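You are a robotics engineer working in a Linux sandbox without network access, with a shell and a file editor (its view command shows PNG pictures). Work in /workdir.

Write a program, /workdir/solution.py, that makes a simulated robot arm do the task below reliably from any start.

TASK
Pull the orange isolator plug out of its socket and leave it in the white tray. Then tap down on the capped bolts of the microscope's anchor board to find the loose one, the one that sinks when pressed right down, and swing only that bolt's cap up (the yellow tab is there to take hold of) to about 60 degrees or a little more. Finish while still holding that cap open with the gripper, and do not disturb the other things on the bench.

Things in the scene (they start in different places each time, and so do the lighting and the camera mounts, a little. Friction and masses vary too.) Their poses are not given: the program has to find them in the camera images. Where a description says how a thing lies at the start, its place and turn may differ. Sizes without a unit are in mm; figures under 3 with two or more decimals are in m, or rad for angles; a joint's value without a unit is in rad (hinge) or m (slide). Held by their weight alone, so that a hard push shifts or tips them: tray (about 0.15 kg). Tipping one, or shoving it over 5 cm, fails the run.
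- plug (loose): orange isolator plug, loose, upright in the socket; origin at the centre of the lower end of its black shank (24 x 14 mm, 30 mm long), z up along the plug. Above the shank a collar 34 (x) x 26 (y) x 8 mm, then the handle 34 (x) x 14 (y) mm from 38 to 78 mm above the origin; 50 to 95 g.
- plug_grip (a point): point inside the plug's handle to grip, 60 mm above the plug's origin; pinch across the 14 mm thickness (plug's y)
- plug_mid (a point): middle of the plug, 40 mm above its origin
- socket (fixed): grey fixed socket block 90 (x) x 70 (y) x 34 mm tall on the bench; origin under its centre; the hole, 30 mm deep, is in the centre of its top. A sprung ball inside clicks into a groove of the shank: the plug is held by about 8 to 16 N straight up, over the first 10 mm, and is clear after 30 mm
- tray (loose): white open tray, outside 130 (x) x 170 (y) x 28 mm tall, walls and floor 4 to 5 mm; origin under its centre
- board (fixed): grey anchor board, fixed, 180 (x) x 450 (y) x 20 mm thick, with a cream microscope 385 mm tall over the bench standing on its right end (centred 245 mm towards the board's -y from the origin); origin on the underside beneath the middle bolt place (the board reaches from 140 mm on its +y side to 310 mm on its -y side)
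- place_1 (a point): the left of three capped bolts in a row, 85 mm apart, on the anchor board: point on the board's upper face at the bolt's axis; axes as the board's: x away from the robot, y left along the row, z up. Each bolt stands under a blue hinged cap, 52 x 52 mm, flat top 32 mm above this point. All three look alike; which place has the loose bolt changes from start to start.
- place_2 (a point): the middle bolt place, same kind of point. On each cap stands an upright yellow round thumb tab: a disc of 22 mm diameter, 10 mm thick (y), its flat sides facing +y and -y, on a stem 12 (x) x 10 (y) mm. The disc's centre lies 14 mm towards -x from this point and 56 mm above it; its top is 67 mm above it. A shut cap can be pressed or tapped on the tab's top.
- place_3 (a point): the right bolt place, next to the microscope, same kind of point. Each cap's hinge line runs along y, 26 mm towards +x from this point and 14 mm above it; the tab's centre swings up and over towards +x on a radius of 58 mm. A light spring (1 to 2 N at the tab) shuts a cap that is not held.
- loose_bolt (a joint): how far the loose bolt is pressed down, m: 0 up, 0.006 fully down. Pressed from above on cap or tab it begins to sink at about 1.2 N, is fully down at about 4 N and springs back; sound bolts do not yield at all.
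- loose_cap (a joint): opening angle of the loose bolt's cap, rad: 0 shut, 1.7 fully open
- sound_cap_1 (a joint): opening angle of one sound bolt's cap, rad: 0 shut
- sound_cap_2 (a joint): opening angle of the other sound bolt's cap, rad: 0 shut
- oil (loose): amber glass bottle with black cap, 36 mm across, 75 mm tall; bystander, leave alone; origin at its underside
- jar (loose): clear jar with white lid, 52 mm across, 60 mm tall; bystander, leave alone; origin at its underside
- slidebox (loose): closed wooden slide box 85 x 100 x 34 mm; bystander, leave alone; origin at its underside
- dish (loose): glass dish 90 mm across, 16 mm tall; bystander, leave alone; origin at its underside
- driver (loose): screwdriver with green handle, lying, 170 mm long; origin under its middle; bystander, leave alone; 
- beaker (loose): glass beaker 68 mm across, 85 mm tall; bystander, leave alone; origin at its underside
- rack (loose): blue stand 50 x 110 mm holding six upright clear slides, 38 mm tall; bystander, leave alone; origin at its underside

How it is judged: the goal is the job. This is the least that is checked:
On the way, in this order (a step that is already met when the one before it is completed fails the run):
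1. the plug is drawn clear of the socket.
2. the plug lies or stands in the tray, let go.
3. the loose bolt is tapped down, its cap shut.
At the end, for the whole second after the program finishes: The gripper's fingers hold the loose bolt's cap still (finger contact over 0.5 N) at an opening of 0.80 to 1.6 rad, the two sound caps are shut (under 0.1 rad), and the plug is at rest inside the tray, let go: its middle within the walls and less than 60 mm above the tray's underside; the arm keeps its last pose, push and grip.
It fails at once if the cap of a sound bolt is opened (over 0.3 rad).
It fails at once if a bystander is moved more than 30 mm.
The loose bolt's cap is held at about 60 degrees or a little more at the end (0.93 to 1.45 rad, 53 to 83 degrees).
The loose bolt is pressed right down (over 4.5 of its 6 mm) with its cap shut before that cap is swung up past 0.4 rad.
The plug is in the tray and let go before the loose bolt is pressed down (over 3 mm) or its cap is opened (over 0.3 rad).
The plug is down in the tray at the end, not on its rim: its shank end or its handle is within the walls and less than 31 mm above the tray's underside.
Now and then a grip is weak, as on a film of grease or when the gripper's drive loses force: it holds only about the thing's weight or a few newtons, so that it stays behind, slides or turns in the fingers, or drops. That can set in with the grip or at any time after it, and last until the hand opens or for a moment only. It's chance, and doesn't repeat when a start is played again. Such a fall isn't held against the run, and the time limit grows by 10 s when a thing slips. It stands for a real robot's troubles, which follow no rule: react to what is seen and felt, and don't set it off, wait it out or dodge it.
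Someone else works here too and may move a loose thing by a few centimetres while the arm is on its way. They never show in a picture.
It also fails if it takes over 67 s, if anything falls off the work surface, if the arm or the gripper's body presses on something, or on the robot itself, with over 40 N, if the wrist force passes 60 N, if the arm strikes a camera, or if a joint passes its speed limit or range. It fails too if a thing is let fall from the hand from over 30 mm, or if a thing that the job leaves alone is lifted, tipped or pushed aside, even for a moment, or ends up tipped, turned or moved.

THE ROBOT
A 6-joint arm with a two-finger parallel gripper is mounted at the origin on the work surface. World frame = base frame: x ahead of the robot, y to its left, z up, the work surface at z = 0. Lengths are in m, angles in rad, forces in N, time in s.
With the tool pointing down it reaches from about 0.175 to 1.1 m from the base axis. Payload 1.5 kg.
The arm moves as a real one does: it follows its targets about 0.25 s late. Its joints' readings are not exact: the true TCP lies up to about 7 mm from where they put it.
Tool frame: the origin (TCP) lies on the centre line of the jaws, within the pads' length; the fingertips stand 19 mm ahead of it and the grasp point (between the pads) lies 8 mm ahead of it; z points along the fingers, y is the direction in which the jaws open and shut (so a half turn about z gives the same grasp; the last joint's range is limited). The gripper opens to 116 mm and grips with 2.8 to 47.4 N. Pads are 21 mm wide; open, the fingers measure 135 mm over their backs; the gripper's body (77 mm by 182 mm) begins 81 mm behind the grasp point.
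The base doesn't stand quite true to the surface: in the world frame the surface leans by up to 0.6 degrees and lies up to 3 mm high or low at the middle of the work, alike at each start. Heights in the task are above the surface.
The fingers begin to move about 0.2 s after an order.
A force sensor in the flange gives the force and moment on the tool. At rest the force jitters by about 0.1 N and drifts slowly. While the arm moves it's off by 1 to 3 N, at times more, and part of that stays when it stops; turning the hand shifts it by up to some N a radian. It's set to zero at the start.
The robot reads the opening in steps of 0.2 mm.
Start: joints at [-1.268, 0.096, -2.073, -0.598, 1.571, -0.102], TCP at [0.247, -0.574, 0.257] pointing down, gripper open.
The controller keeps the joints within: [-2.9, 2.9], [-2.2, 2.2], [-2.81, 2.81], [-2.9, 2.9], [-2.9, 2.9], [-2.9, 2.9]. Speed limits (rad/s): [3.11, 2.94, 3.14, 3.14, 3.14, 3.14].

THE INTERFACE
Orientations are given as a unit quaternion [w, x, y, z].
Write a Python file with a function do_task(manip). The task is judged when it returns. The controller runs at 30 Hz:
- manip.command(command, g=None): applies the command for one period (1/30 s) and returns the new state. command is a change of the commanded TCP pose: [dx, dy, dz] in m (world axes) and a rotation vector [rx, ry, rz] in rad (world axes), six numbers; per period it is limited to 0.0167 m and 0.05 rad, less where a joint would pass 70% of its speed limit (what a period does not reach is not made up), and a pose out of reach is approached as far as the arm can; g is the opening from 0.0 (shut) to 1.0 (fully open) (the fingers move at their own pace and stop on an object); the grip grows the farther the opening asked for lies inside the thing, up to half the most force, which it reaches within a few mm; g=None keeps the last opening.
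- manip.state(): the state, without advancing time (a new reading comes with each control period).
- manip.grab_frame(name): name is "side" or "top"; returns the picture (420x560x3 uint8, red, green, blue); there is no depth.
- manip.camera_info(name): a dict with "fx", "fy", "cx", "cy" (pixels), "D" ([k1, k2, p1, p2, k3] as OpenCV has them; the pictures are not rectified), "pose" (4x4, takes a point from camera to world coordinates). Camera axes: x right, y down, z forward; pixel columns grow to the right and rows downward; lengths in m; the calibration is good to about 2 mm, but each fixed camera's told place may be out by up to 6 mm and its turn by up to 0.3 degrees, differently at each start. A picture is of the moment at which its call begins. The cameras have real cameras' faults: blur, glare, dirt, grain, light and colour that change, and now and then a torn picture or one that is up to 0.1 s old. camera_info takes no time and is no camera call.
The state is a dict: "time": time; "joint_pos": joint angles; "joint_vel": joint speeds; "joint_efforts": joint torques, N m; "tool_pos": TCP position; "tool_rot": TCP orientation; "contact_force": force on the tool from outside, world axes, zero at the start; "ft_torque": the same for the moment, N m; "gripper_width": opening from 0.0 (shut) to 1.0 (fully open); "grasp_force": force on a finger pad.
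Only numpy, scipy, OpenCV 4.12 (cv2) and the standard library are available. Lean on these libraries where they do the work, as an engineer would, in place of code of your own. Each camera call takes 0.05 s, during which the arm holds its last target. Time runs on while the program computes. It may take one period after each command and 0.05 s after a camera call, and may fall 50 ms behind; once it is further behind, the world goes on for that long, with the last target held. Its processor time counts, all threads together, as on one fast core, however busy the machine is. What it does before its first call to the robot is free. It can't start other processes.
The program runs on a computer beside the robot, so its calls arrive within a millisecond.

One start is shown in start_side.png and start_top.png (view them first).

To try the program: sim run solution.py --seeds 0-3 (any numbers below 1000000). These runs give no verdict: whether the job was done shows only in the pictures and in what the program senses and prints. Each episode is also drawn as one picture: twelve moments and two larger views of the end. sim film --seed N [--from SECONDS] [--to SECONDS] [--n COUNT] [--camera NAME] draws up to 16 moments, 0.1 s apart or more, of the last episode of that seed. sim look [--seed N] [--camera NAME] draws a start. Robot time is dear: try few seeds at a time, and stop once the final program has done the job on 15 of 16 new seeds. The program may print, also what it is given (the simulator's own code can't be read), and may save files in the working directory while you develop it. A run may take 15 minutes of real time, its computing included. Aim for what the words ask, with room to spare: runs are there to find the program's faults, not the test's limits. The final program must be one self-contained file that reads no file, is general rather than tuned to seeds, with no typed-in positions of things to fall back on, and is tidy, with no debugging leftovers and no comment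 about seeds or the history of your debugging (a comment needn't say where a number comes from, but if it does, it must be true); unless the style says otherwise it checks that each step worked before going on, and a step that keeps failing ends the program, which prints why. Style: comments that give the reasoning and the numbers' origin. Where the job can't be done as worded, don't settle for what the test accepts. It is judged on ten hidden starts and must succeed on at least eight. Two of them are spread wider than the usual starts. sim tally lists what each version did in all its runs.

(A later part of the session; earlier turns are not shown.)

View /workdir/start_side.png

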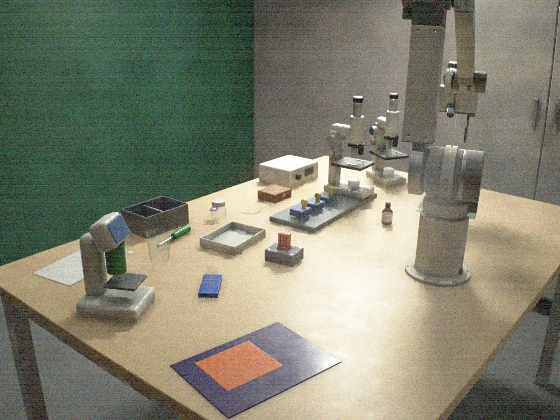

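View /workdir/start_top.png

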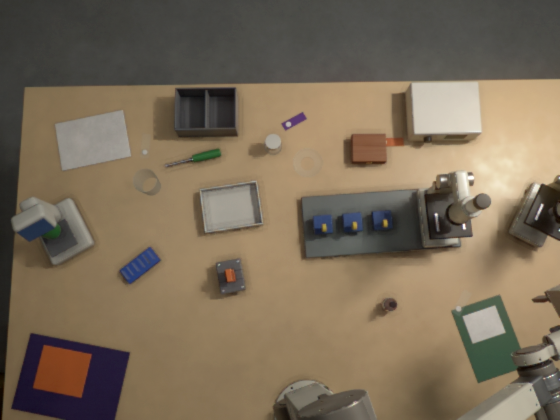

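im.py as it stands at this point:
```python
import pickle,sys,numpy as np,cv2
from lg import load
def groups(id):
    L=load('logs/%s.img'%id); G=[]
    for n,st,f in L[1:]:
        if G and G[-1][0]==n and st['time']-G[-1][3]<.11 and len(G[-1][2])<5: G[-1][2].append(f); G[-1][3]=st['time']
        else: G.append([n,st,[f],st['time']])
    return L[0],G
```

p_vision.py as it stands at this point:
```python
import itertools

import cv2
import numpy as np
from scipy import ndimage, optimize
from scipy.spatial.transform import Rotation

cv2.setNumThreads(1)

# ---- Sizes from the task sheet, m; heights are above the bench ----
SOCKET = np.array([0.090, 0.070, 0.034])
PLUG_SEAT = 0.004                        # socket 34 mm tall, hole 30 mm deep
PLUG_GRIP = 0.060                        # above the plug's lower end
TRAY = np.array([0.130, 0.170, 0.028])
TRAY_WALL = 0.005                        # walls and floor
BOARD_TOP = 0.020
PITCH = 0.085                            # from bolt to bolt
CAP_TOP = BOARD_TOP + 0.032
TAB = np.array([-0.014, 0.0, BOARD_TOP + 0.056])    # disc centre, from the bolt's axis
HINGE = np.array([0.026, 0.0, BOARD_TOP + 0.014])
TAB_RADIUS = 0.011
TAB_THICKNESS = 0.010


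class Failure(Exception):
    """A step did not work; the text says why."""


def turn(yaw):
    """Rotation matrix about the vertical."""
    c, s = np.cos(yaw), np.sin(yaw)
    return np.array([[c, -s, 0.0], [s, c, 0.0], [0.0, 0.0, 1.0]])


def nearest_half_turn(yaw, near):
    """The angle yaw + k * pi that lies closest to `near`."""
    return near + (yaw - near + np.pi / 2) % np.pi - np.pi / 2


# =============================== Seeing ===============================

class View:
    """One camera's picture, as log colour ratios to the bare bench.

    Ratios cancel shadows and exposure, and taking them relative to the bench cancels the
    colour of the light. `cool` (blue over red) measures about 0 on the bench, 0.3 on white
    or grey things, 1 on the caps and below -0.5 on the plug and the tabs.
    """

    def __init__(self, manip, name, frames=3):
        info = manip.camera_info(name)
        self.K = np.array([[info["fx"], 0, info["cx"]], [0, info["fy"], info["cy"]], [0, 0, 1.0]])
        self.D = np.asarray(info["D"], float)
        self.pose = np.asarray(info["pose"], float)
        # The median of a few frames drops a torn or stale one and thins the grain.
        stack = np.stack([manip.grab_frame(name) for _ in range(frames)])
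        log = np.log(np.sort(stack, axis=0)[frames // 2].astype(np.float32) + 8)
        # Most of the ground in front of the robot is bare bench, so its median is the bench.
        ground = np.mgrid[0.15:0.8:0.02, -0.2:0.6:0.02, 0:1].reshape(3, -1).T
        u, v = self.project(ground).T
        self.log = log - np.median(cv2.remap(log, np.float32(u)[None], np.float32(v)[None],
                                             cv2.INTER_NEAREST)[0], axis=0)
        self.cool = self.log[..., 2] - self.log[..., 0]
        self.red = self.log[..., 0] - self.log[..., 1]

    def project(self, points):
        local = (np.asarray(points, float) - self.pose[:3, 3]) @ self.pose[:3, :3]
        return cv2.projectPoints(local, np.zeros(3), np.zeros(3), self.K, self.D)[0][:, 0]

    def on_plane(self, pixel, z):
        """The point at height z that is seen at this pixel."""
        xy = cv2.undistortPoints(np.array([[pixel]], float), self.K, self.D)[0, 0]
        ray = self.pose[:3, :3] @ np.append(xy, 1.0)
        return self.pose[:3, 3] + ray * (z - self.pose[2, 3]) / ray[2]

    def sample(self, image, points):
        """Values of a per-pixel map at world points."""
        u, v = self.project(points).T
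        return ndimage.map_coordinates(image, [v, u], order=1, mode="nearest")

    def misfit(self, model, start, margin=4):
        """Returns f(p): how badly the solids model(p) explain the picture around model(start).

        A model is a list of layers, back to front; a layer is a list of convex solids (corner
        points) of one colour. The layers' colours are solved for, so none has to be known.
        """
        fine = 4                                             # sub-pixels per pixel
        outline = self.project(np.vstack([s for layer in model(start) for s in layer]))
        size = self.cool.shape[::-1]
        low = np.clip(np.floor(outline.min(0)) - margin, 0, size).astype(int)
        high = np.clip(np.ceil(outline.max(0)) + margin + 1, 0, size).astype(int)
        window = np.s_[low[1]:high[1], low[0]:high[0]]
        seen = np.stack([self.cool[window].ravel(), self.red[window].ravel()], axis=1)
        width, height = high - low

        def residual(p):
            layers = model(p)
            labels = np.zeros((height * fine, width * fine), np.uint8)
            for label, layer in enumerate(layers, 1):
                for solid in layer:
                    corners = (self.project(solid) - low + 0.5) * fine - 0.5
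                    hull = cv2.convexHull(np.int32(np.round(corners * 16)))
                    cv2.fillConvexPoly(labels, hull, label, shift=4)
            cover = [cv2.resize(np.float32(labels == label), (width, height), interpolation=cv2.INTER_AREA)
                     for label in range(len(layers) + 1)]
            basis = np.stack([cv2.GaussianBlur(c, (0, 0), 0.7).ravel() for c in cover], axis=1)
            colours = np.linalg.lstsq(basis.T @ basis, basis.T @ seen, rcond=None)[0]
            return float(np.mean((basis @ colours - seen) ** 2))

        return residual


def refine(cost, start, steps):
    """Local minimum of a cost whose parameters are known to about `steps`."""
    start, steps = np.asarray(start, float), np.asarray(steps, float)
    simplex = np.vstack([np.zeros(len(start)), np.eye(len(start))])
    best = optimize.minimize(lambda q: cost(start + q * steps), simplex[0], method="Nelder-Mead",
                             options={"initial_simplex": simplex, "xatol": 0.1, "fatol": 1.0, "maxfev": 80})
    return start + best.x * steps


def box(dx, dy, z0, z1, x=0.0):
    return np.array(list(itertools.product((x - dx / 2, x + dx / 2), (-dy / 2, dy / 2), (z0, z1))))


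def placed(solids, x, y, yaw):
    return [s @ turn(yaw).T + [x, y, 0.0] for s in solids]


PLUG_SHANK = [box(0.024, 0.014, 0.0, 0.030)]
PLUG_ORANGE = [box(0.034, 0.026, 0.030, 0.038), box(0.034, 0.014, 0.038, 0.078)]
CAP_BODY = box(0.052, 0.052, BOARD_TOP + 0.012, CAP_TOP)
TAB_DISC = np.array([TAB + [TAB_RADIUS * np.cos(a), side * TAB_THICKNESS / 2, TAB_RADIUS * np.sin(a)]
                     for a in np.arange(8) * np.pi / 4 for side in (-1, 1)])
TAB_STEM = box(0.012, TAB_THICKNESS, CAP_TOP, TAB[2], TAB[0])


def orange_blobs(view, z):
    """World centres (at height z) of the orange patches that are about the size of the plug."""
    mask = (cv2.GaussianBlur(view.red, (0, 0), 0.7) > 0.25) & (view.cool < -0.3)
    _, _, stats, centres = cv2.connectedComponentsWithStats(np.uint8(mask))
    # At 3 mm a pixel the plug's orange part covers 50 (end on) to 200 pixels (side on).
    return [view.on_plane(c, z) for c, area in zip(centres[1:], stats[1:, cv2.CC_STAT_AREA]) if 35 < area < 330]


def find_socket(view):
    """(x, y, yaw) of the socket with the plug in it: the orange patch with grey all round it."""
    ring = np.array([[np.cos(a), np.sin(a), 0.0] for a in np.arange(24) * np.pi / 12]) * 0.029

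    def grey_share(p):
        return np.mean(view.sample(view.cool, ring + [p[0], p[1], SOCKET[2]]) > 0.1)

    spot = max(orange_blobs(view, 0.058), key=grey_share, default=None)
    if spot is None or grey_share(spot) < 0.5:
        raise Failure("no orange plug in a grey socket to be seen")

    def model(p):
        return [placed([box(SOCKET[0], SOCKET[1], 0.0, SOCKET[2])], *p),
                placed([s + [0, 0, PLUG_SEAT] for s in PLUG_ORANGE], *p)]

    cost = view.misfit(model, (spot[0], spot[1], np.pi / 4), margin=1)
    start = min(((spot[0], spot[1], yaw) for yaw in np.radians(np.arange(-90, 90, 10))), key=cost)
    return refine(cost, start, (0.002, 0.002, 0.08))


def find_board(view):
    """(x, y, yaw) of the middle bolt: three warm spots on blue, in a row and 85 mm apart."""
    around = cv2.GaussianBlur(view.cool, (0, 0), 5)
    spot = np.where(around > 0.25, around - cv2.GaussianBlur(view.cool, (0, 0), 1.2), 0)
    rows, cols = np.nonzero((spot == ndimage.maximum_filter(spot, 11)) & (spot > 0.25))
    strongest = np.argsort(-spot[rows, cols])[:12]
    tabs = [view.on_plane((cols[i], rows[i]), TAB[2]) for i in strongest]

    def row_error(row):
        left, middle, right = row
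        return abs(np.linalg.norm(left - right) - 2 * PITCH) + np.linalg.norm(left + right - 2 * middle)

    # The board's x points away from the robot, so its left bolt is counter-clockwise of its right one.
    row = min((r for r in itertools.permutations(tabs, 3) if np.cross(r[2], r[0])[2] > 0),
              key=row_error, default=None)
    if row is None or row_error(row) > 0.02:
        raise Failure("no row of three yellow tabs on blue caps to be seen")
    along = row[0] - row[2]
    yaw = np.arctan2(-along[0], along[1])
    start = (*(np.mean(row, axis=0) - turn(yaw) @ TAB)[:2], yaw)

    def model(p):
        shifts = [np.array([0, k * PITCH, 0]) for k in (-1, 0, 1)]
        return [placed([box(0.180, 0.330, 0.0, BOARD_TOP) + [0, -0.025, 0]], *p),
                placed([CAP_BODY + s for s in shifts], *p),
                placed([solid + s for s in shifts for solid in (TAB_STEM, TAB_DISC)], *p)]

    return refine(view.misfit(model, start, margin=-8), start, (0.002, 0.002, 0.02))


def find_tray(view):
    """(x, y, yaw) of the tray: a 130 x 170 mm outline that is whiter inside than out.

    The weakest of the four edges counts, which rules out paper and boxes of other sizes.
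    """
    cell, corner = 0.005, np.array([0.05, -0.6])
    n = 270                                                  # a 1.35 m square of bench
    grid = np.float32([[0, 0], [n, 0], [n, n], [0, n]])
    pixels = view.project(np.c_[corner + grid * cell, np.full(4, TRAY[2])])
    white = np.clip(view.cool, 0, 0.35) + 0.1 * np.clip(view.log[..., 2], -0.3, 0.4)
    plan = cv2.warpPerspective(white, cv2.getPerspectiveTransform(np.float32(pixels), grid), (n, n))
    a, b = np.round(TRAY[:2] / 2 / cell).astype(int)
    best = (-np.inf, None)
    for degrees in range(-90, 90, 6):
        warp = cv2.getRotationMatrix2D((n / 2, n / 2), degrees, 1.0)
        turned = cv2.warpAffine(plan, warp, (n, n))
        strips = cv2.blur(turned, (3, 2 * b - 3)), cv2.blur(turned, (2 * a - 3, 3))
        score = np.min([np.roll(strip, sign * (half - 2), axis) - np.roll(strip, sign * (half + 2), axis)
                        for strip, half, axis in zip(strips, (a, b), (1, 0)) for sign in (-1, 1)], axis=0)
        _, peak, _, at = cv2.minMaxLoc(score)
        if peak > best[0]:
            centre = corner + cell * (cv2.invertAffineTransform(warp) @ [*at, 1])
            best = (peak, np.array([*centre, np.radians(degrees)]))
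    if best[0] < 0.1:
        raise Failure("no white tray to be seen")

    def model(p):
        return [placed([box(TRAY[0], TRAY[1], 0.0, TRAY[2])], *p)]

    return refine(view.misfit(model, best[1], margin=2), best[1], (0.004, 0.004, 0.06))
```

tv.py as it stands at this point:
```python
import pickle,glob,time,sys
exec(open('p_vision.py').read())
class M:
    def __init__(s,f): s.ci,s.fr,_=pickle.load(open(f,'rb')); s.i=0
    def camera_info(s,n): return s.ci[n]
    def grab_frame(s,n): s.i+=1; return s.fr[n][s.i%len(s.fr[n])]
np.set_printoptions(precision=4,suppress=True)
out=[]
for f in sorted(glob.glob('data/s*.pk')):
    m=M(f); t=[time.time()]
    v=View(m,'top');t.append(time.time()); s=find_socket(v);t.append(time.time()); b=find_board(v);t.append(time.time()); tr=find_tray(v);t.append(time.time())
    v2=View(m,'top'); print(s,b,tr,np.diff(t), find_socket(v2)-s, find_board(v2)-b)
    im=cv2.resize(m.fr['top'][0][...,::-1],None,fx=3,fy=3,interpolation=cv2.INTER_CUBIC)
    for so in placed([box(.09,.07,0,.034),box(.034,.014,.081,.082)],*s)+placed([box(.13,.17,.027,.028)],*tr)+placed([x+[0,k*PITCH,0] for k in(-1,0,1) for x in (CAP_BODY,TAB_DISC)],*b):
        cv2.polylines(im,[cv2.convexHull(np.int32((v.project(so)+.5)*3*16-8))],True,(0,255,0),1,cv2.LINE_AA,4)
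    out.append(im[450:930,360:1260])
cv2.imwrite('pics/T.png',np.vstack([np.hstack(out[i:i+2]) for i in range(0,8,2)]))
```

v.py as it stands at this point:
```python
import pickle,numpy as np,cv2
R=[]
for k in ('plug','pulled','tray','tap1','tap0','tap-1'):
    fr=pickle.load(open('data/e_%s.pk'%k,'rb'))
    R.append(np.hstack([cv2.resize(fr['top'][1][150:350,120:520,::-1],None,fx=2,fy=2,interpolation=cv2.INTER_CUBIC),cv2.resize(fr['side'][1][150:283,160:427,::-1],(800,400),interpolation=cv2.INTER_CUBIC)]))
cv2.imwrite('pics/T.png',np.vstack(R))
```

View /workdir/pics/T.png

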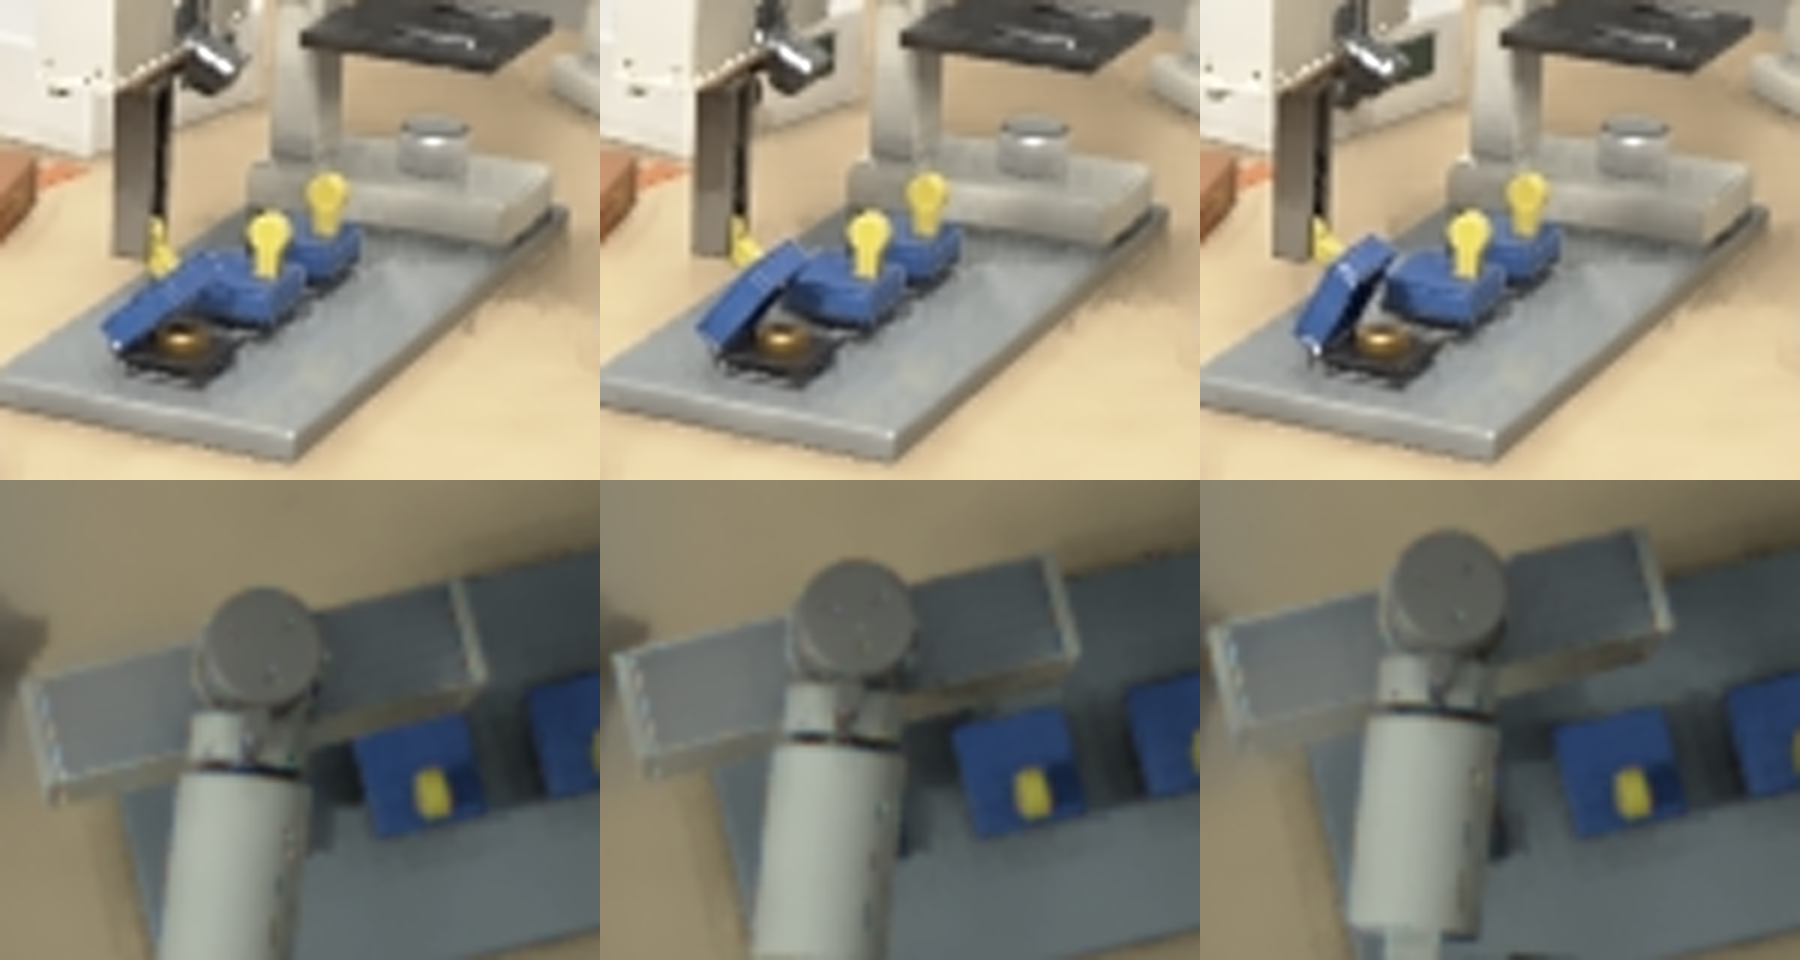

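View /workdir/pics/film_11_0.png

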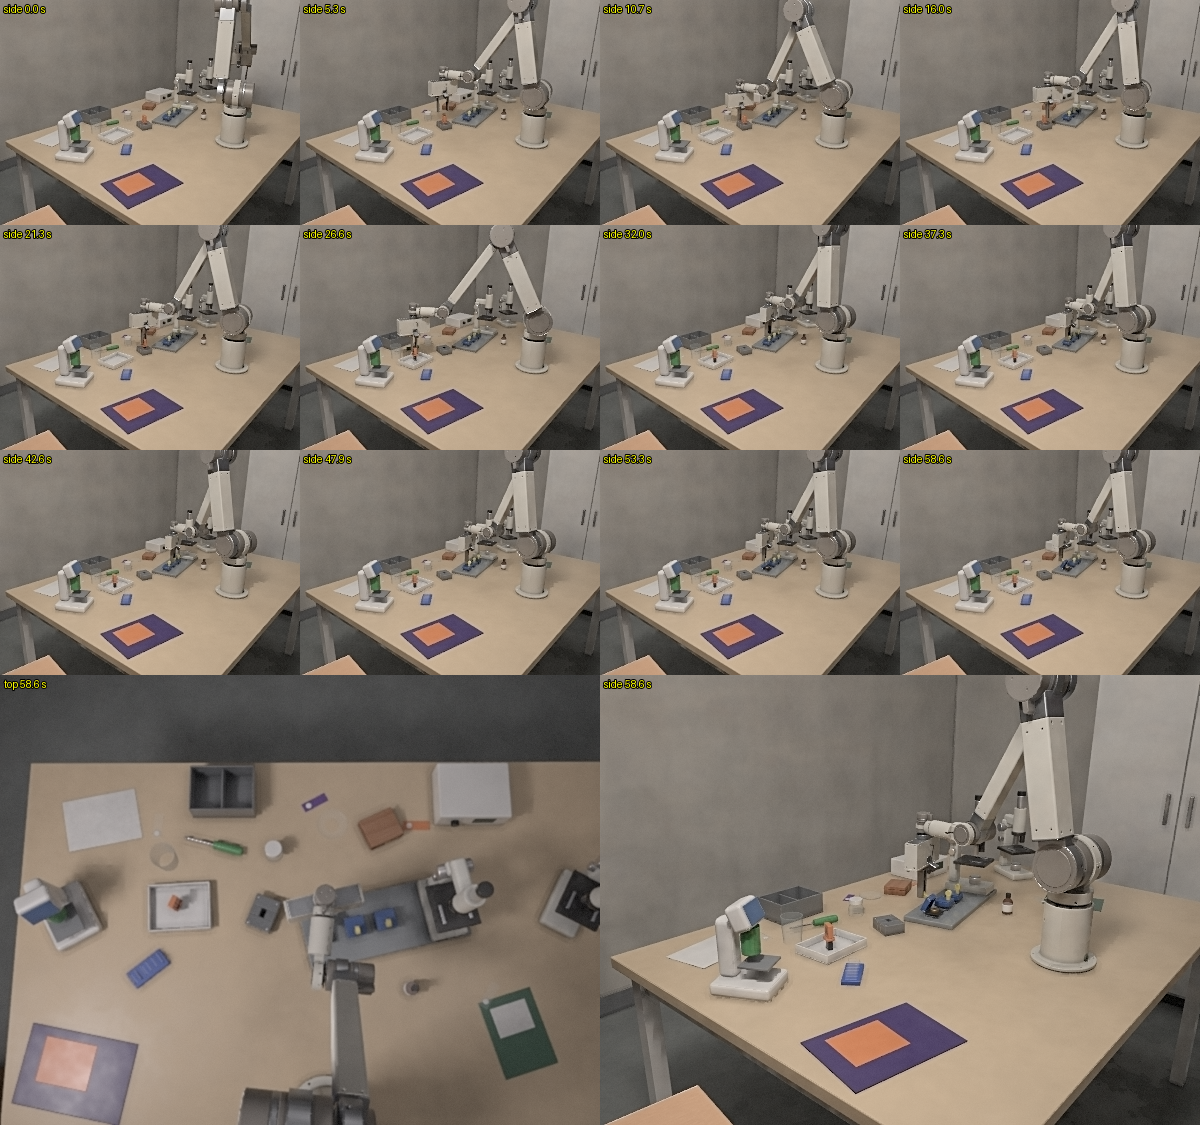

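```bash
cd /workdir; cat > p_vision.py <<'E'
"""Pull the isolator plug into the tray, find the loose bolt by tapping, hold its cap open.

Cameras and joint readings together can be over 10 mm out, more than the thickness of the
parts to be held. So the top camera only says roughly where things are, and the last
millimetres are found by touch. Each step is checked by the finger opening, the wrist force
or a picture, and is done again if a grip has slipped.
"""
import itertools

import cv2
import numpy as np
from scipy import ndimage, optimize
from scipy.spatial.transform import Rotation

cv2.setNumThreads(1)

# Sizes from the task sheet, in m; heights are above the bench.
SOCKET = np.array([0.090, 0.070, 0.034])
PLUG_SEAT = 0.004                        # the socket is 34 mm tall and its hole 30 mm deep
PLUG_GRIP = 0.060                        # from the plug's lower end
PLUG_MID = 0.040
PLUG_THICKNESS = 0.014
TRAY = np.array([0.130, 0.170, 0.028])
TRAY_WALL = 0.005                        # walls and floor
BOARD_TOP = 0.020
PITCH = 0.085                            # from bolt to bolt
LEFT, MIDDLE, RIGHT = 1, 0, -1           # the bolts' places along the board's y, in pitches
CAP_TOP = BOARD_TOP + 0.032
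TAB = np.array([-0.014, 0.0, BOARD_TOP + 0.056])     # the disc's centre, from the bolt's axis
HINGE = np.array([0.026, 0.0, BOARD_TOP + 0.014])
TAB_RADIUS = 0.011
TAB_THICKNESS = 0.010
BOLT_TRAVEL = 0.006

RATE = 30.0                              # control periods a second
STROKE = 0.116
TIP = 0.019                              # fingertips ahead of the TCP
GRASP = 0.008                            # grasp point ahead of the TCP
PAD_WIDTH = 0.021
FINGER = 0.0095                          # thickness: 135 mm over the backs at 116 mm open
UP = np.array([0.0, 0.0, 1.0])


class Failure(Exception):
    """A step did not work; the text says why."""


# ============================== Shapes ==============================

def turn(yaw):
    """Rotation matrix about the vertical."""
    c, s = np.cos(yaw), np.sin(yaw)
    return np.array([[c, -s, 0.0], [s, c, 0.0], [0.0, 0.0, 1.0]])


def placed(points, pose):
    """Points of a thing's own frame in the world, for its pose (x, y, yaw) on the bench."""
    return np.asarray(points) @ turn(pose[2]).T + [pose[0], pose[1], 0.0]


def local(points, pose):
    """The inverse of placed()."""
    return (np.asarray(points) - [pose[0], pose[1], 0.0]) @ turn(pose[2])


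def swung(points, angle):
    """Points of a shut cap after it has opened by `angle`."""
    c, s = np.cos(angle), np.sin(angle)
    return (points - HINGE) @ np.array([[c, 0.0, -s], [0.0, 1.0, 0.0], [s, 0.0, c]]) + HINGE


def box(dx, dy, z0, z1, x=0.0, y=0.0):
    return np.array(list(itertools.product((x - dx / 2, x + dx / 2), (y - dy / 2, y + dy / 2), (z0, z1))))


SOCKET_BLOCK = box(SOCKET[0], SOCKET[1], 0.0, SOCKET[2])
TRAY_BLOCK = box(TRAY[0], TRAY[1], 0.0, TRAY[2])
BOARD_SLAB = box(0.180, 0.450, 0.0, BOARD_TOP, y=-0.085)
PLUG_SHANK = box(0.024, 0.014, 0.0, 0.030)
PLUG_ORANGE = [box(0.034, 0.026, 0.030, 0.038), box(0.034, 0.014, 0.038, 0.078)]
PLUG_ORANGE_MID = 0.054                  # half way from the collar's underside to the top
CAP_BODY = box(0.052, 0.052, HINGE[2], CAP_TOP)
CAP_HOLLOW = box(0.046, 0.046, HINGE[2], HINGE[2])   # looks dark from below
BOLT_BASE = box(0.048, 0.048, BOARD_TOP, BOARD_TOP + 0.008)    # black; its size is judged by eye
TAB_PARTS = [box(0.012, TAB_THICKNESS, CAP_TOP, TAB[2], x=TAB[0]),
             np.array([TAB + [TAB_RADIUS * np.cos(a), side * TAB_THICKNESS / 2, TAB_RADIUS * np.sin(a)]
                       for a in np.arange(8) * np.pi / 4 for side in (-1, 1)])]


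def board_model(board, eye, place=None, angle=0.0):
    """The board's solids, back to front as seen from `eye`, with the cap at `place` open."""
    solids = [("board", placed(BOARD_SLAB, board))]
    eye = local(eye, board)
    for k in sorted((LEFT, MIDDLE, RIGHT), key=lambda k: -abs(eye[1] - k * PITCH)):
        opening = angle if k == place else 0.0
        cap = [("cap", swung(CAP_BODY, opening))]
        tab = [("tab", swung(part, opening)) for part in TAB_PARTS]
        if k == place:                   # the finger on the camera's side hides most of the tab
            tab.append(("finger", box(PAD_WIDTH, FINGER, GRASP - TIP, 0.03, y=0.01) + swung(TAB, angle)))
        if (eye - HINGE) @ [np.sin(opening), 0.0, np.cos(opening)] > 0:
            parts = cap + tab
        else:
            parts = tab + cap + [("hollow", swung(CAP_HOLLOW, opening))]
        solids += [(paint, placed(part + [0.0, k * PITCH, 0.0], board))
                   for paint, part in [("base", BOLT_BASE)] + parts]
    return solids


# ============================== Seeing ==============================

class View:
    """One camera's picture, as log colour ratios to the bare bench.

    Ratios cancel shadows and exposure, and taking them relative to the bench cancels the
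    colour of the light. `cool` (blue over red) measures about 0 on the bench, 0.3 on white
    or grey things, 1 on the caps and below -0.5 on the plug and the tabs.
    """

    def __init__(self, manip, name, frames=3):
        info = manip.camera_info(name)
        self.K = np.array([[info["fx"], 0, info["cx"]], [0, info["fy"], info["cy"]], [0, 0, 1.0]])
        self.D = np.asarray(info["D"], float)
        self.pose = np.asarray(info["pose"], float)
        self.eye = self.pose[:3, 3]
        # The median of a few frames drops a torn or stale one and thins the grain.
        stack = np.stack([manip.grab_frame(name) for _ in range(frames)])
        log = np.log(np.sort(stack, axis=0)[frames // 2].astype(np.float32) + 8)
        # Most of the ground in front of the robot is bare bench, so its median is the bench.
        u, v = np.float32(self.project(np.mgrid[0.15:0.8:0.02, -0.2:0.6:0.02, 0:1].reshape(3, -1).T).T)
        log -= np.median(cv2.remap(log, u[None], v[None], cv2.INTER_NEAREST)[0], axis=0)
        self.cool = log[..., 2] - log[..., 0]
        self.red = log[..., 0] - log[..., 1]
        self.light = log[..., 1]

    def project(self, points):
        seen = (np.asarray(points, float) - self.eye) @ self.pose[:3, :3]
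        return cv2.projectPoints(seen, np.zeros(3), np.zeros(3), self.K, self.D)[0][:, 0]

    def on_plane(self, pixel, z):
        """The point at height z that is seen at this pixel."""
        xy = cv2.undistortPoints(np.array([[pixel]], float), self.K, self.D)[0, 0]
        ray = self.pose[:3, :3] @ np.append(xy, 1.0)
        return self.eye + ray * (z - self.eye[2]) / ray[2]

    def sample(self, image, points):
        """Values of a per-pixel map at world points."""
        u, v = self.project(points).T
        return ndimage.map_coordinates(image, [v, u], order=1, mode="nearest")

    def misfit(self, around, margin, light=0.0):
        """Returns f(solids, shift): how badly solids explain the picture near the points `around`.

        Solids are (paint, corner points) of convex shapes, back to front, drawn `shift` pixels
        off. Each paint's colour is solved for, so none has to be known. `light` is the weight
        given to brightness beside colour.
        """
        fine = 4                                             # sub-pixels to a pixel
        outline, size = self.project(around), np.array(self.cool.shape[::-1])
        low = np.clip(np.floor(outline.min(0)) - margin, 0, size - 1).astype(int)
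        high = np.clip(np.ceil(outline.max(0)) + margin + 1, 1, size).astype(int)
        window = np.s_[low[1]:high[1], low[0]:high[0]]
        seen = np.c_[self.cool[window].ravel(), self.red[window].ravel(), light * self.light[window].ravel()]
        width, height = high - low

        def residual(solids, shift=(0.0, 0.0)):
            paints = {"background": 0}
            canvas = np.zeros((height * fine, width * fine), np.uint8)
            corners = (self.project(np.vstack([s for _, s in solids])) + shift - low + 0.5) * fine - 0.5
            ends = np.cumsum([len(s) for _, s in solids])[:-1]
            for (paint, _), shape in zip(solids, np.split(np.int32(np.round(corners * 16)), ends)):
                cv2.fillConvexPoly(canvas, cv2.convexHull(shape), paints.setdefault(paint, len(paints)), shift=4)
            cover = [cv2.resize(np.float32(canvas == label), (width, height), interpolation=cv2.INTER_AREA)
                     for label in paints.values()]
            basis = np.stack([cv2.GaussianBlur(c, (0, 0), 0.7).ravel() for c in cover], axis=1)
            colours = np.linalg.lstsq(basis.T @ basis, basis.T @ seen, rcond=None)[0]
            return float(np.mean((basis @ colours - seen) ** 2))

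        return residual


def refine(cost, starts, steps):
    """Local minimum of cost(p) from the best of `starts`, which is good to about `steps`."""
    start, steps = np.array(min(starts, key=cost), float), np.asarray(steps, float)
    simplex = np.vstack([np.zeros(len(start)), np.eye(len(start))])
    best = optimize.minimize(lambda q: cost(start + q * steps), simplex[0], method="Nelder-Mead",
                             options={"initial_simplex": simplex, "xatol": 0.1, "fatol": 1.0, "maxfev": 80})
    return start + best.x * steps


def orange_patches(top):
    """Pixel centres of the orange patches of about the plug's size."""
    mask = (cv2.GaussianBlur(top.red, (0, 0), 0.7) > 0.25) & (top.cool < -0.3)
    _, _, stats, centres = cv2.connectedComponentsWithStats(np.uint8(mask))
    # At 3 mm a pixel the plug's orange part covers some 80 (end on) to 200 pixels (side on).
    return [c for c, area in zip(centres[1:], stats[1:, cv2.CC_STAT_AREA]) if 35 < area < 330]


def find_socket(top):
    """Pose of the socket with the plug in it: the orange patch with grey all round it."""
    ring = 0.029 * np.array([[np.cos(a), np.sin(a), 0.0] for a in np.arange(24) * np.pi / 12])

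    def grey_share(p):
        return np.mean(top.sample(top.cool, ring + [p[0], p[1], SOCKET[2]]) > 0.1)

    spot = max((top.on_plane(c, PLUG_SEAT + PLUG_ORANGE_MID) for c in orange_patches(top)),
               key=grey_share, default=None)
    if spot is None or grey_share(spot) < 0.5:
        raise Failure("no orange plug in a grey socket to be seen")
    misfit = top.misfit(placed(SOCKET_BLOCK, (spot[0], spot[1], np.pi / 4)), margin=1)

    def cost(pose):
        return misfit([("socket", placed(SOCKET_BLOCK, pose))]
                      + [("plug", placed(part + PLUG_SEAT * UP, pose)) for part in PLUG_ORANGE])

    starts = [(spot[0], spot[1], yaw) for yaw in np.radians(np.arange(-90, 90, 10))]
    return refine(cost, starts, (0.002, 0.002, 0.08))


def find_board(top):
    """Pose of the board: three warm spots on blue, in a row and 85 mm apart."""
    around = cv2.GaussianBlur(top.cool, (0, 0), 5)
    spot = np.where(around > 0.25, around - cv2.GaussianBlur(top.cool, (0, 0), 1.2), 0)
    rows, cols = np.nonzero((spot == ndimage.maximum_filter(spot, 11)) & (spot > 0.25))
    tabs = [top.on_plane((cols[i], rows[i]), TAB[2]) for i in np.argsort(-spot[rows, cols])[:12]]

    def row_error(row):
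        left, middle, right = row
        return abs(np.linalg.norm(left - right) - 2 * PITCH) + np.linalg.norm(left + right - 2 * middle)

    # The board's x points away from the robot: its left bolt is anticlockwise of its right one.
    row = min((r for r in itertools.permutations(tabs, 3) if r[2][0] * r[0][1] > r[2][1] * r[0][0]),
              key=row_error, default=None)
    if row is None or row_error(row) > 0.02:
        raise Failure("no row of three yellow tabs on blue caps to be seen")
    along = row[0] - row[2]
    yaw = np.arctan2(-along[0], along[1])
    start = (*(np.mean(row, axis=0) - turn(yaw) @ TAB)[:2], yaw)
    misfit = top.misfit(placed(box(0.052, 2 * PITCH + 0.052, CAP_TOP, CAP_TOP), start), margin=3)
    return refine(lambda pose: misfit(board_model(pose, top.eye)), [start], (0.002, 0.002, 0.02))


def find_tray(top):
    """Pose of the tray: a 130 x 170 mm outline that is whiter inside than out.

    The weakest of the four edges counts, which rules out paper and boxes of other sizes.
    """
    cell, corner, n = 0.005, np.array([-0.1, -0.55]), 270    # a plan of the bench within reach
    grid = np.float32([[0, 0], [n, 0], [n, n], [0, n]])
    pixels = np.float32(top.project(np.c_[corner + grid * cell, np.full(4, TRAY[2])]))
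    white = np.clip(top.cool, 0, 0.35) + 0.1 * np.clip(top.light, -0.4, 0.3)
    plan = cv2.warpPerspective(white, cv2.getPerspectiveTransform(pixels, grid), (n, n))
    a, b = np.round(TRAY[:2] / 2 / cell).astype(int)
    best, start = 0.06, None                                 # the tray's edges score 0.13 to 0.3
    for degrees in range(-90, 90, 6):
        warp = cv2.getRotationMatrix2D((n / 2, n / 2), degrees, 1.0)
        turned = cv2.warpAffine(plan, warp, (n, n))
        strips = cv2.blur(turned, (3, 2 * b - 3)), cv2.blur(turned, (2 * a - 3, 3))
        score = np.min([np.roll(strip, sign * (half - 2), axis) - np.roll(strip, sign * (half + 2), axis)
                        for strip, half, axis in zip(strips, (a, b), (1, 0)) for sign in (-1, 1)], axis=0)
        _, peak, _, at = cv2.minMaxLoc(score)
        if peak > best:
            best, start = peak, (*(corner + cell * (cv2.invertAffineTransform(warp) @ [*at, 1])), np.radians(degrees))
    if start is None:
        raise Failure("no white tray to be seen")
    misfit = top.misfit(placed(TRAY_BLOCK, start), margin=2)
    return refine(lambda pose: misfit([("tray", placed(TRAY_BLOCK, pose))]), [start], (0.004, 0.004, 0.06))


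def follow_tray(top, tray, hidden):
    """The tray's pose after a possible shove, from the edges that the solids `hidden` leave in view."""
    mask = np.zeros(top.cool.shape, np.float32)
    for solid in hidden:
        cv2.fillConvexPoly(mask, cv2.convexHull(np.int32(top.project(solid))), 1.0)
    white = np.where(mask > 0, np.nan, np.clip(cv2.GaussianBlur(top.cool, (0, 0), 1.0), 0, 0.35))
    # Pairs of points 6 mm inside and outside the rim: 12 on each long side, then on each short one.
    spread, (a, b) = np.linspace(-0.9, 0.9, 12), TRAY[:2] / 2
    rim = np.array([[s * a, t * b, TRAY[2]] for s in (-1, 1) for t in spread]
                   + [[t * a, s * b, TRAY[2]] for s in (-1, 1) for t in spread])
    outward = 0.006 * np.repeat([[-1, 0, 0], [1, 0, 0], [0, -1, 0], [0, 1, 0]], 12, axis=0)
    shoves = np.mgrid[-0.06:0.061:0.004, -0.06:0.061:0.004].reshape(2, -1).T
    # The bench is small against the camera's distance, so a shove moves all pixels alike.
    centre = np.array([tray[0], tray[1], TRAY[2]])
    moves = top.project(centre + np.c_[shoves, np.zeros(len(shoves))]) - top.project([centre])
    best, found = 0.0, tray
    for yaw in tray[2] + np.radians(np.arange(-16, 17, 4)):
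        inner, outer = (cv2.remap(white, np.float32(top.project(placed(points, (*tray[:2], yaw))) + moves[:, None]),
                                  None, cv2.INTER_NEAREST) for points in (rim - outward, rim + outward))
        edges = np.nan_to_num(inner - outer).reshape(-1, 2, 24).sum(axis=2)
        # Both directions must be pinned down, each by about half a side or more.
        score = np.where(edges.min(axis=1) > 0.8, edges.sum(axis=1), 0.0)
        if score.max() > best:
            best, found = score.max(), np.array([*(tray[:2] + shoves[score.argmax()]), yaw])
    return found


def register_side(side, board):
    """The pixel shift that makes the side camera agree with the top one about the shut caps."""
    solids = board_model(board, side.eye)
    misfit = side.misfit(np.vstack([s for paint, s in solids if paint != "board"]), margin=8)
    # The two cameras' stated errors add up to about 8 pixels at most.
    starts = list(itertools.product(range(-6, 7, 3), repeat=2))
    return refine(lambda shift: misfit(solids, shift), starts, (1.5, 1.5))


def cap_angle(side, shift, board, place, angles):
    """Which of `angles` fits the side camera's picture of the held cap best."""
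    sweep = np.vstack([swung(CAP_BODY, angle) for angle in (0.0, 0.8, 1.5)]) + [0.0, place * PITCH, 0.0]
    misfit = side.misfit(placed(sweep, board), margin=7)
    return min(angles, key=lambda angle: misfit(board_model(board, side.eye, place, angle), shift))


def orange_centre(top, side, shift, pixel):
    """The point on the top camera's ray through `pixel` where the side camera sees orange too."""
    ray = np.array([top.on_plane(pixel, z) for z in np.arange(0.0, 0.11, 0.002)])
    u, v = (side.project(ray) + shift).T
    weight = np.clip(ndimage.map_coordinates(cv2.GaussianBlur(side.red, (0, 0), 1.0), [v, u], order=1) - 0.15, 0, 0.1)
    if weight.sum() < 0.1:               # out of the side camera's sight, so lying low behind something
        return top.on_plane(pixel, 0.013)
    return weight @ ray / weight.sum()


def plug_attitude(top, centre, backdrop):
    """Rotation matrix of a loose plug whose orange part is at `centre`: upright, flat or on edge."""
    misfit = top.misfit(centre + box(0.11, 0.11, 0.0, 0.0), margin=0, light=0.5)

    def cost(matrix):
        parts = [("shank", PLUG_SHANK)] + [("plug", part) for part in PLUG_ORANGE]
        return misfit(backdrop + [(paint, (part - PLUG_ORANGE_MID * UP) @ matrix.T + centre) for paint, part in parts])

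    rests = [np.eye(3), Rotation.from_euler("x", np.pi / 2).as_matrix(), Rotation.from_euler("y", np.pi / 2).as_matrix()]
    return min((turn(yaw) @ rest for rest in rests for yaw in np.radians(np.arange(0, 360, 10))), key=cost)
E
cat > tc.py <<'E'
import time
exec(open('p_vision.py').read())
from im import *
class M:
    def __init__(s,ci,g): s.ci=ci; s.f=g[2]; s.i=0
    def camera_info(s,n): return s.ci[n]
    def grab_frame(s,n): s.i+=1; return s.f[s.i%len(s.f)]
def V(ci,g): return View(M(ci,g),g[0],len(g[2]))
def draw(v,g,solids,shift,c,k=8,w=30):
    im=np.median(g[2],0)[...,::-1]; c=v.project([c])[0].astype(int)-w; im=im[c[1]:c[1]+2*w,c[0]:c[0]+2*w]; im=np.clip(im*150/im.mean(),0,255).astype(np.uint8)
    im=cv2.resize(im,None,fx=k,fy=k,interpolation=cv2.INTER_CUBIC)
    for p,s in solids: cv2.polylines(im,[cv2.convexHull(np.int32((v.project(s)+shift-c+.5)*k*16-8))],True,(0,255,0),1,cv2.LINE_AA,4)
    return im
if __name__=='__main__':
    np.set_printoptions(precision=4,suppress=True)
    ci,G=groups(59983); top=V(ci,G[0]); b=find_board(top); t=time.time(); sh=register_side(V(ci,G[1]),b); print(b,sh,time.time()-t, find_socket(top),find_tray(top))
    out=[]
    for g in [g for g in G if g[0]=='side'][-3:]:
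        v=V(ci,g); t=time.time(); a=cap_angle(v,sh,b,1,np.radians(np.arange(20,90,1))); print(np.degrees(a),time.time()-t)
        out.append(draw(v,g,[s for s in board_model(b,v.eye,1,a) if s[0] in('cap','finger')],sh,placed([0,.085,.05],b)))
    cv2.imwrite('pics/T.png',np.hstack(out))
E
python3 tc.py
```

View /workdir/pics/T.png

```text
[ 0.4874 -0.0832  0.2215] [1.1917 3.735 ] 0.06356954574584961 [ 0.5286  0.1669 -0.3911] [0.5497 0.3965 0.049 ]
41.0 0.1662158966064453
52.0 0.09688925743103027
61.0 0.09168815612792969
```

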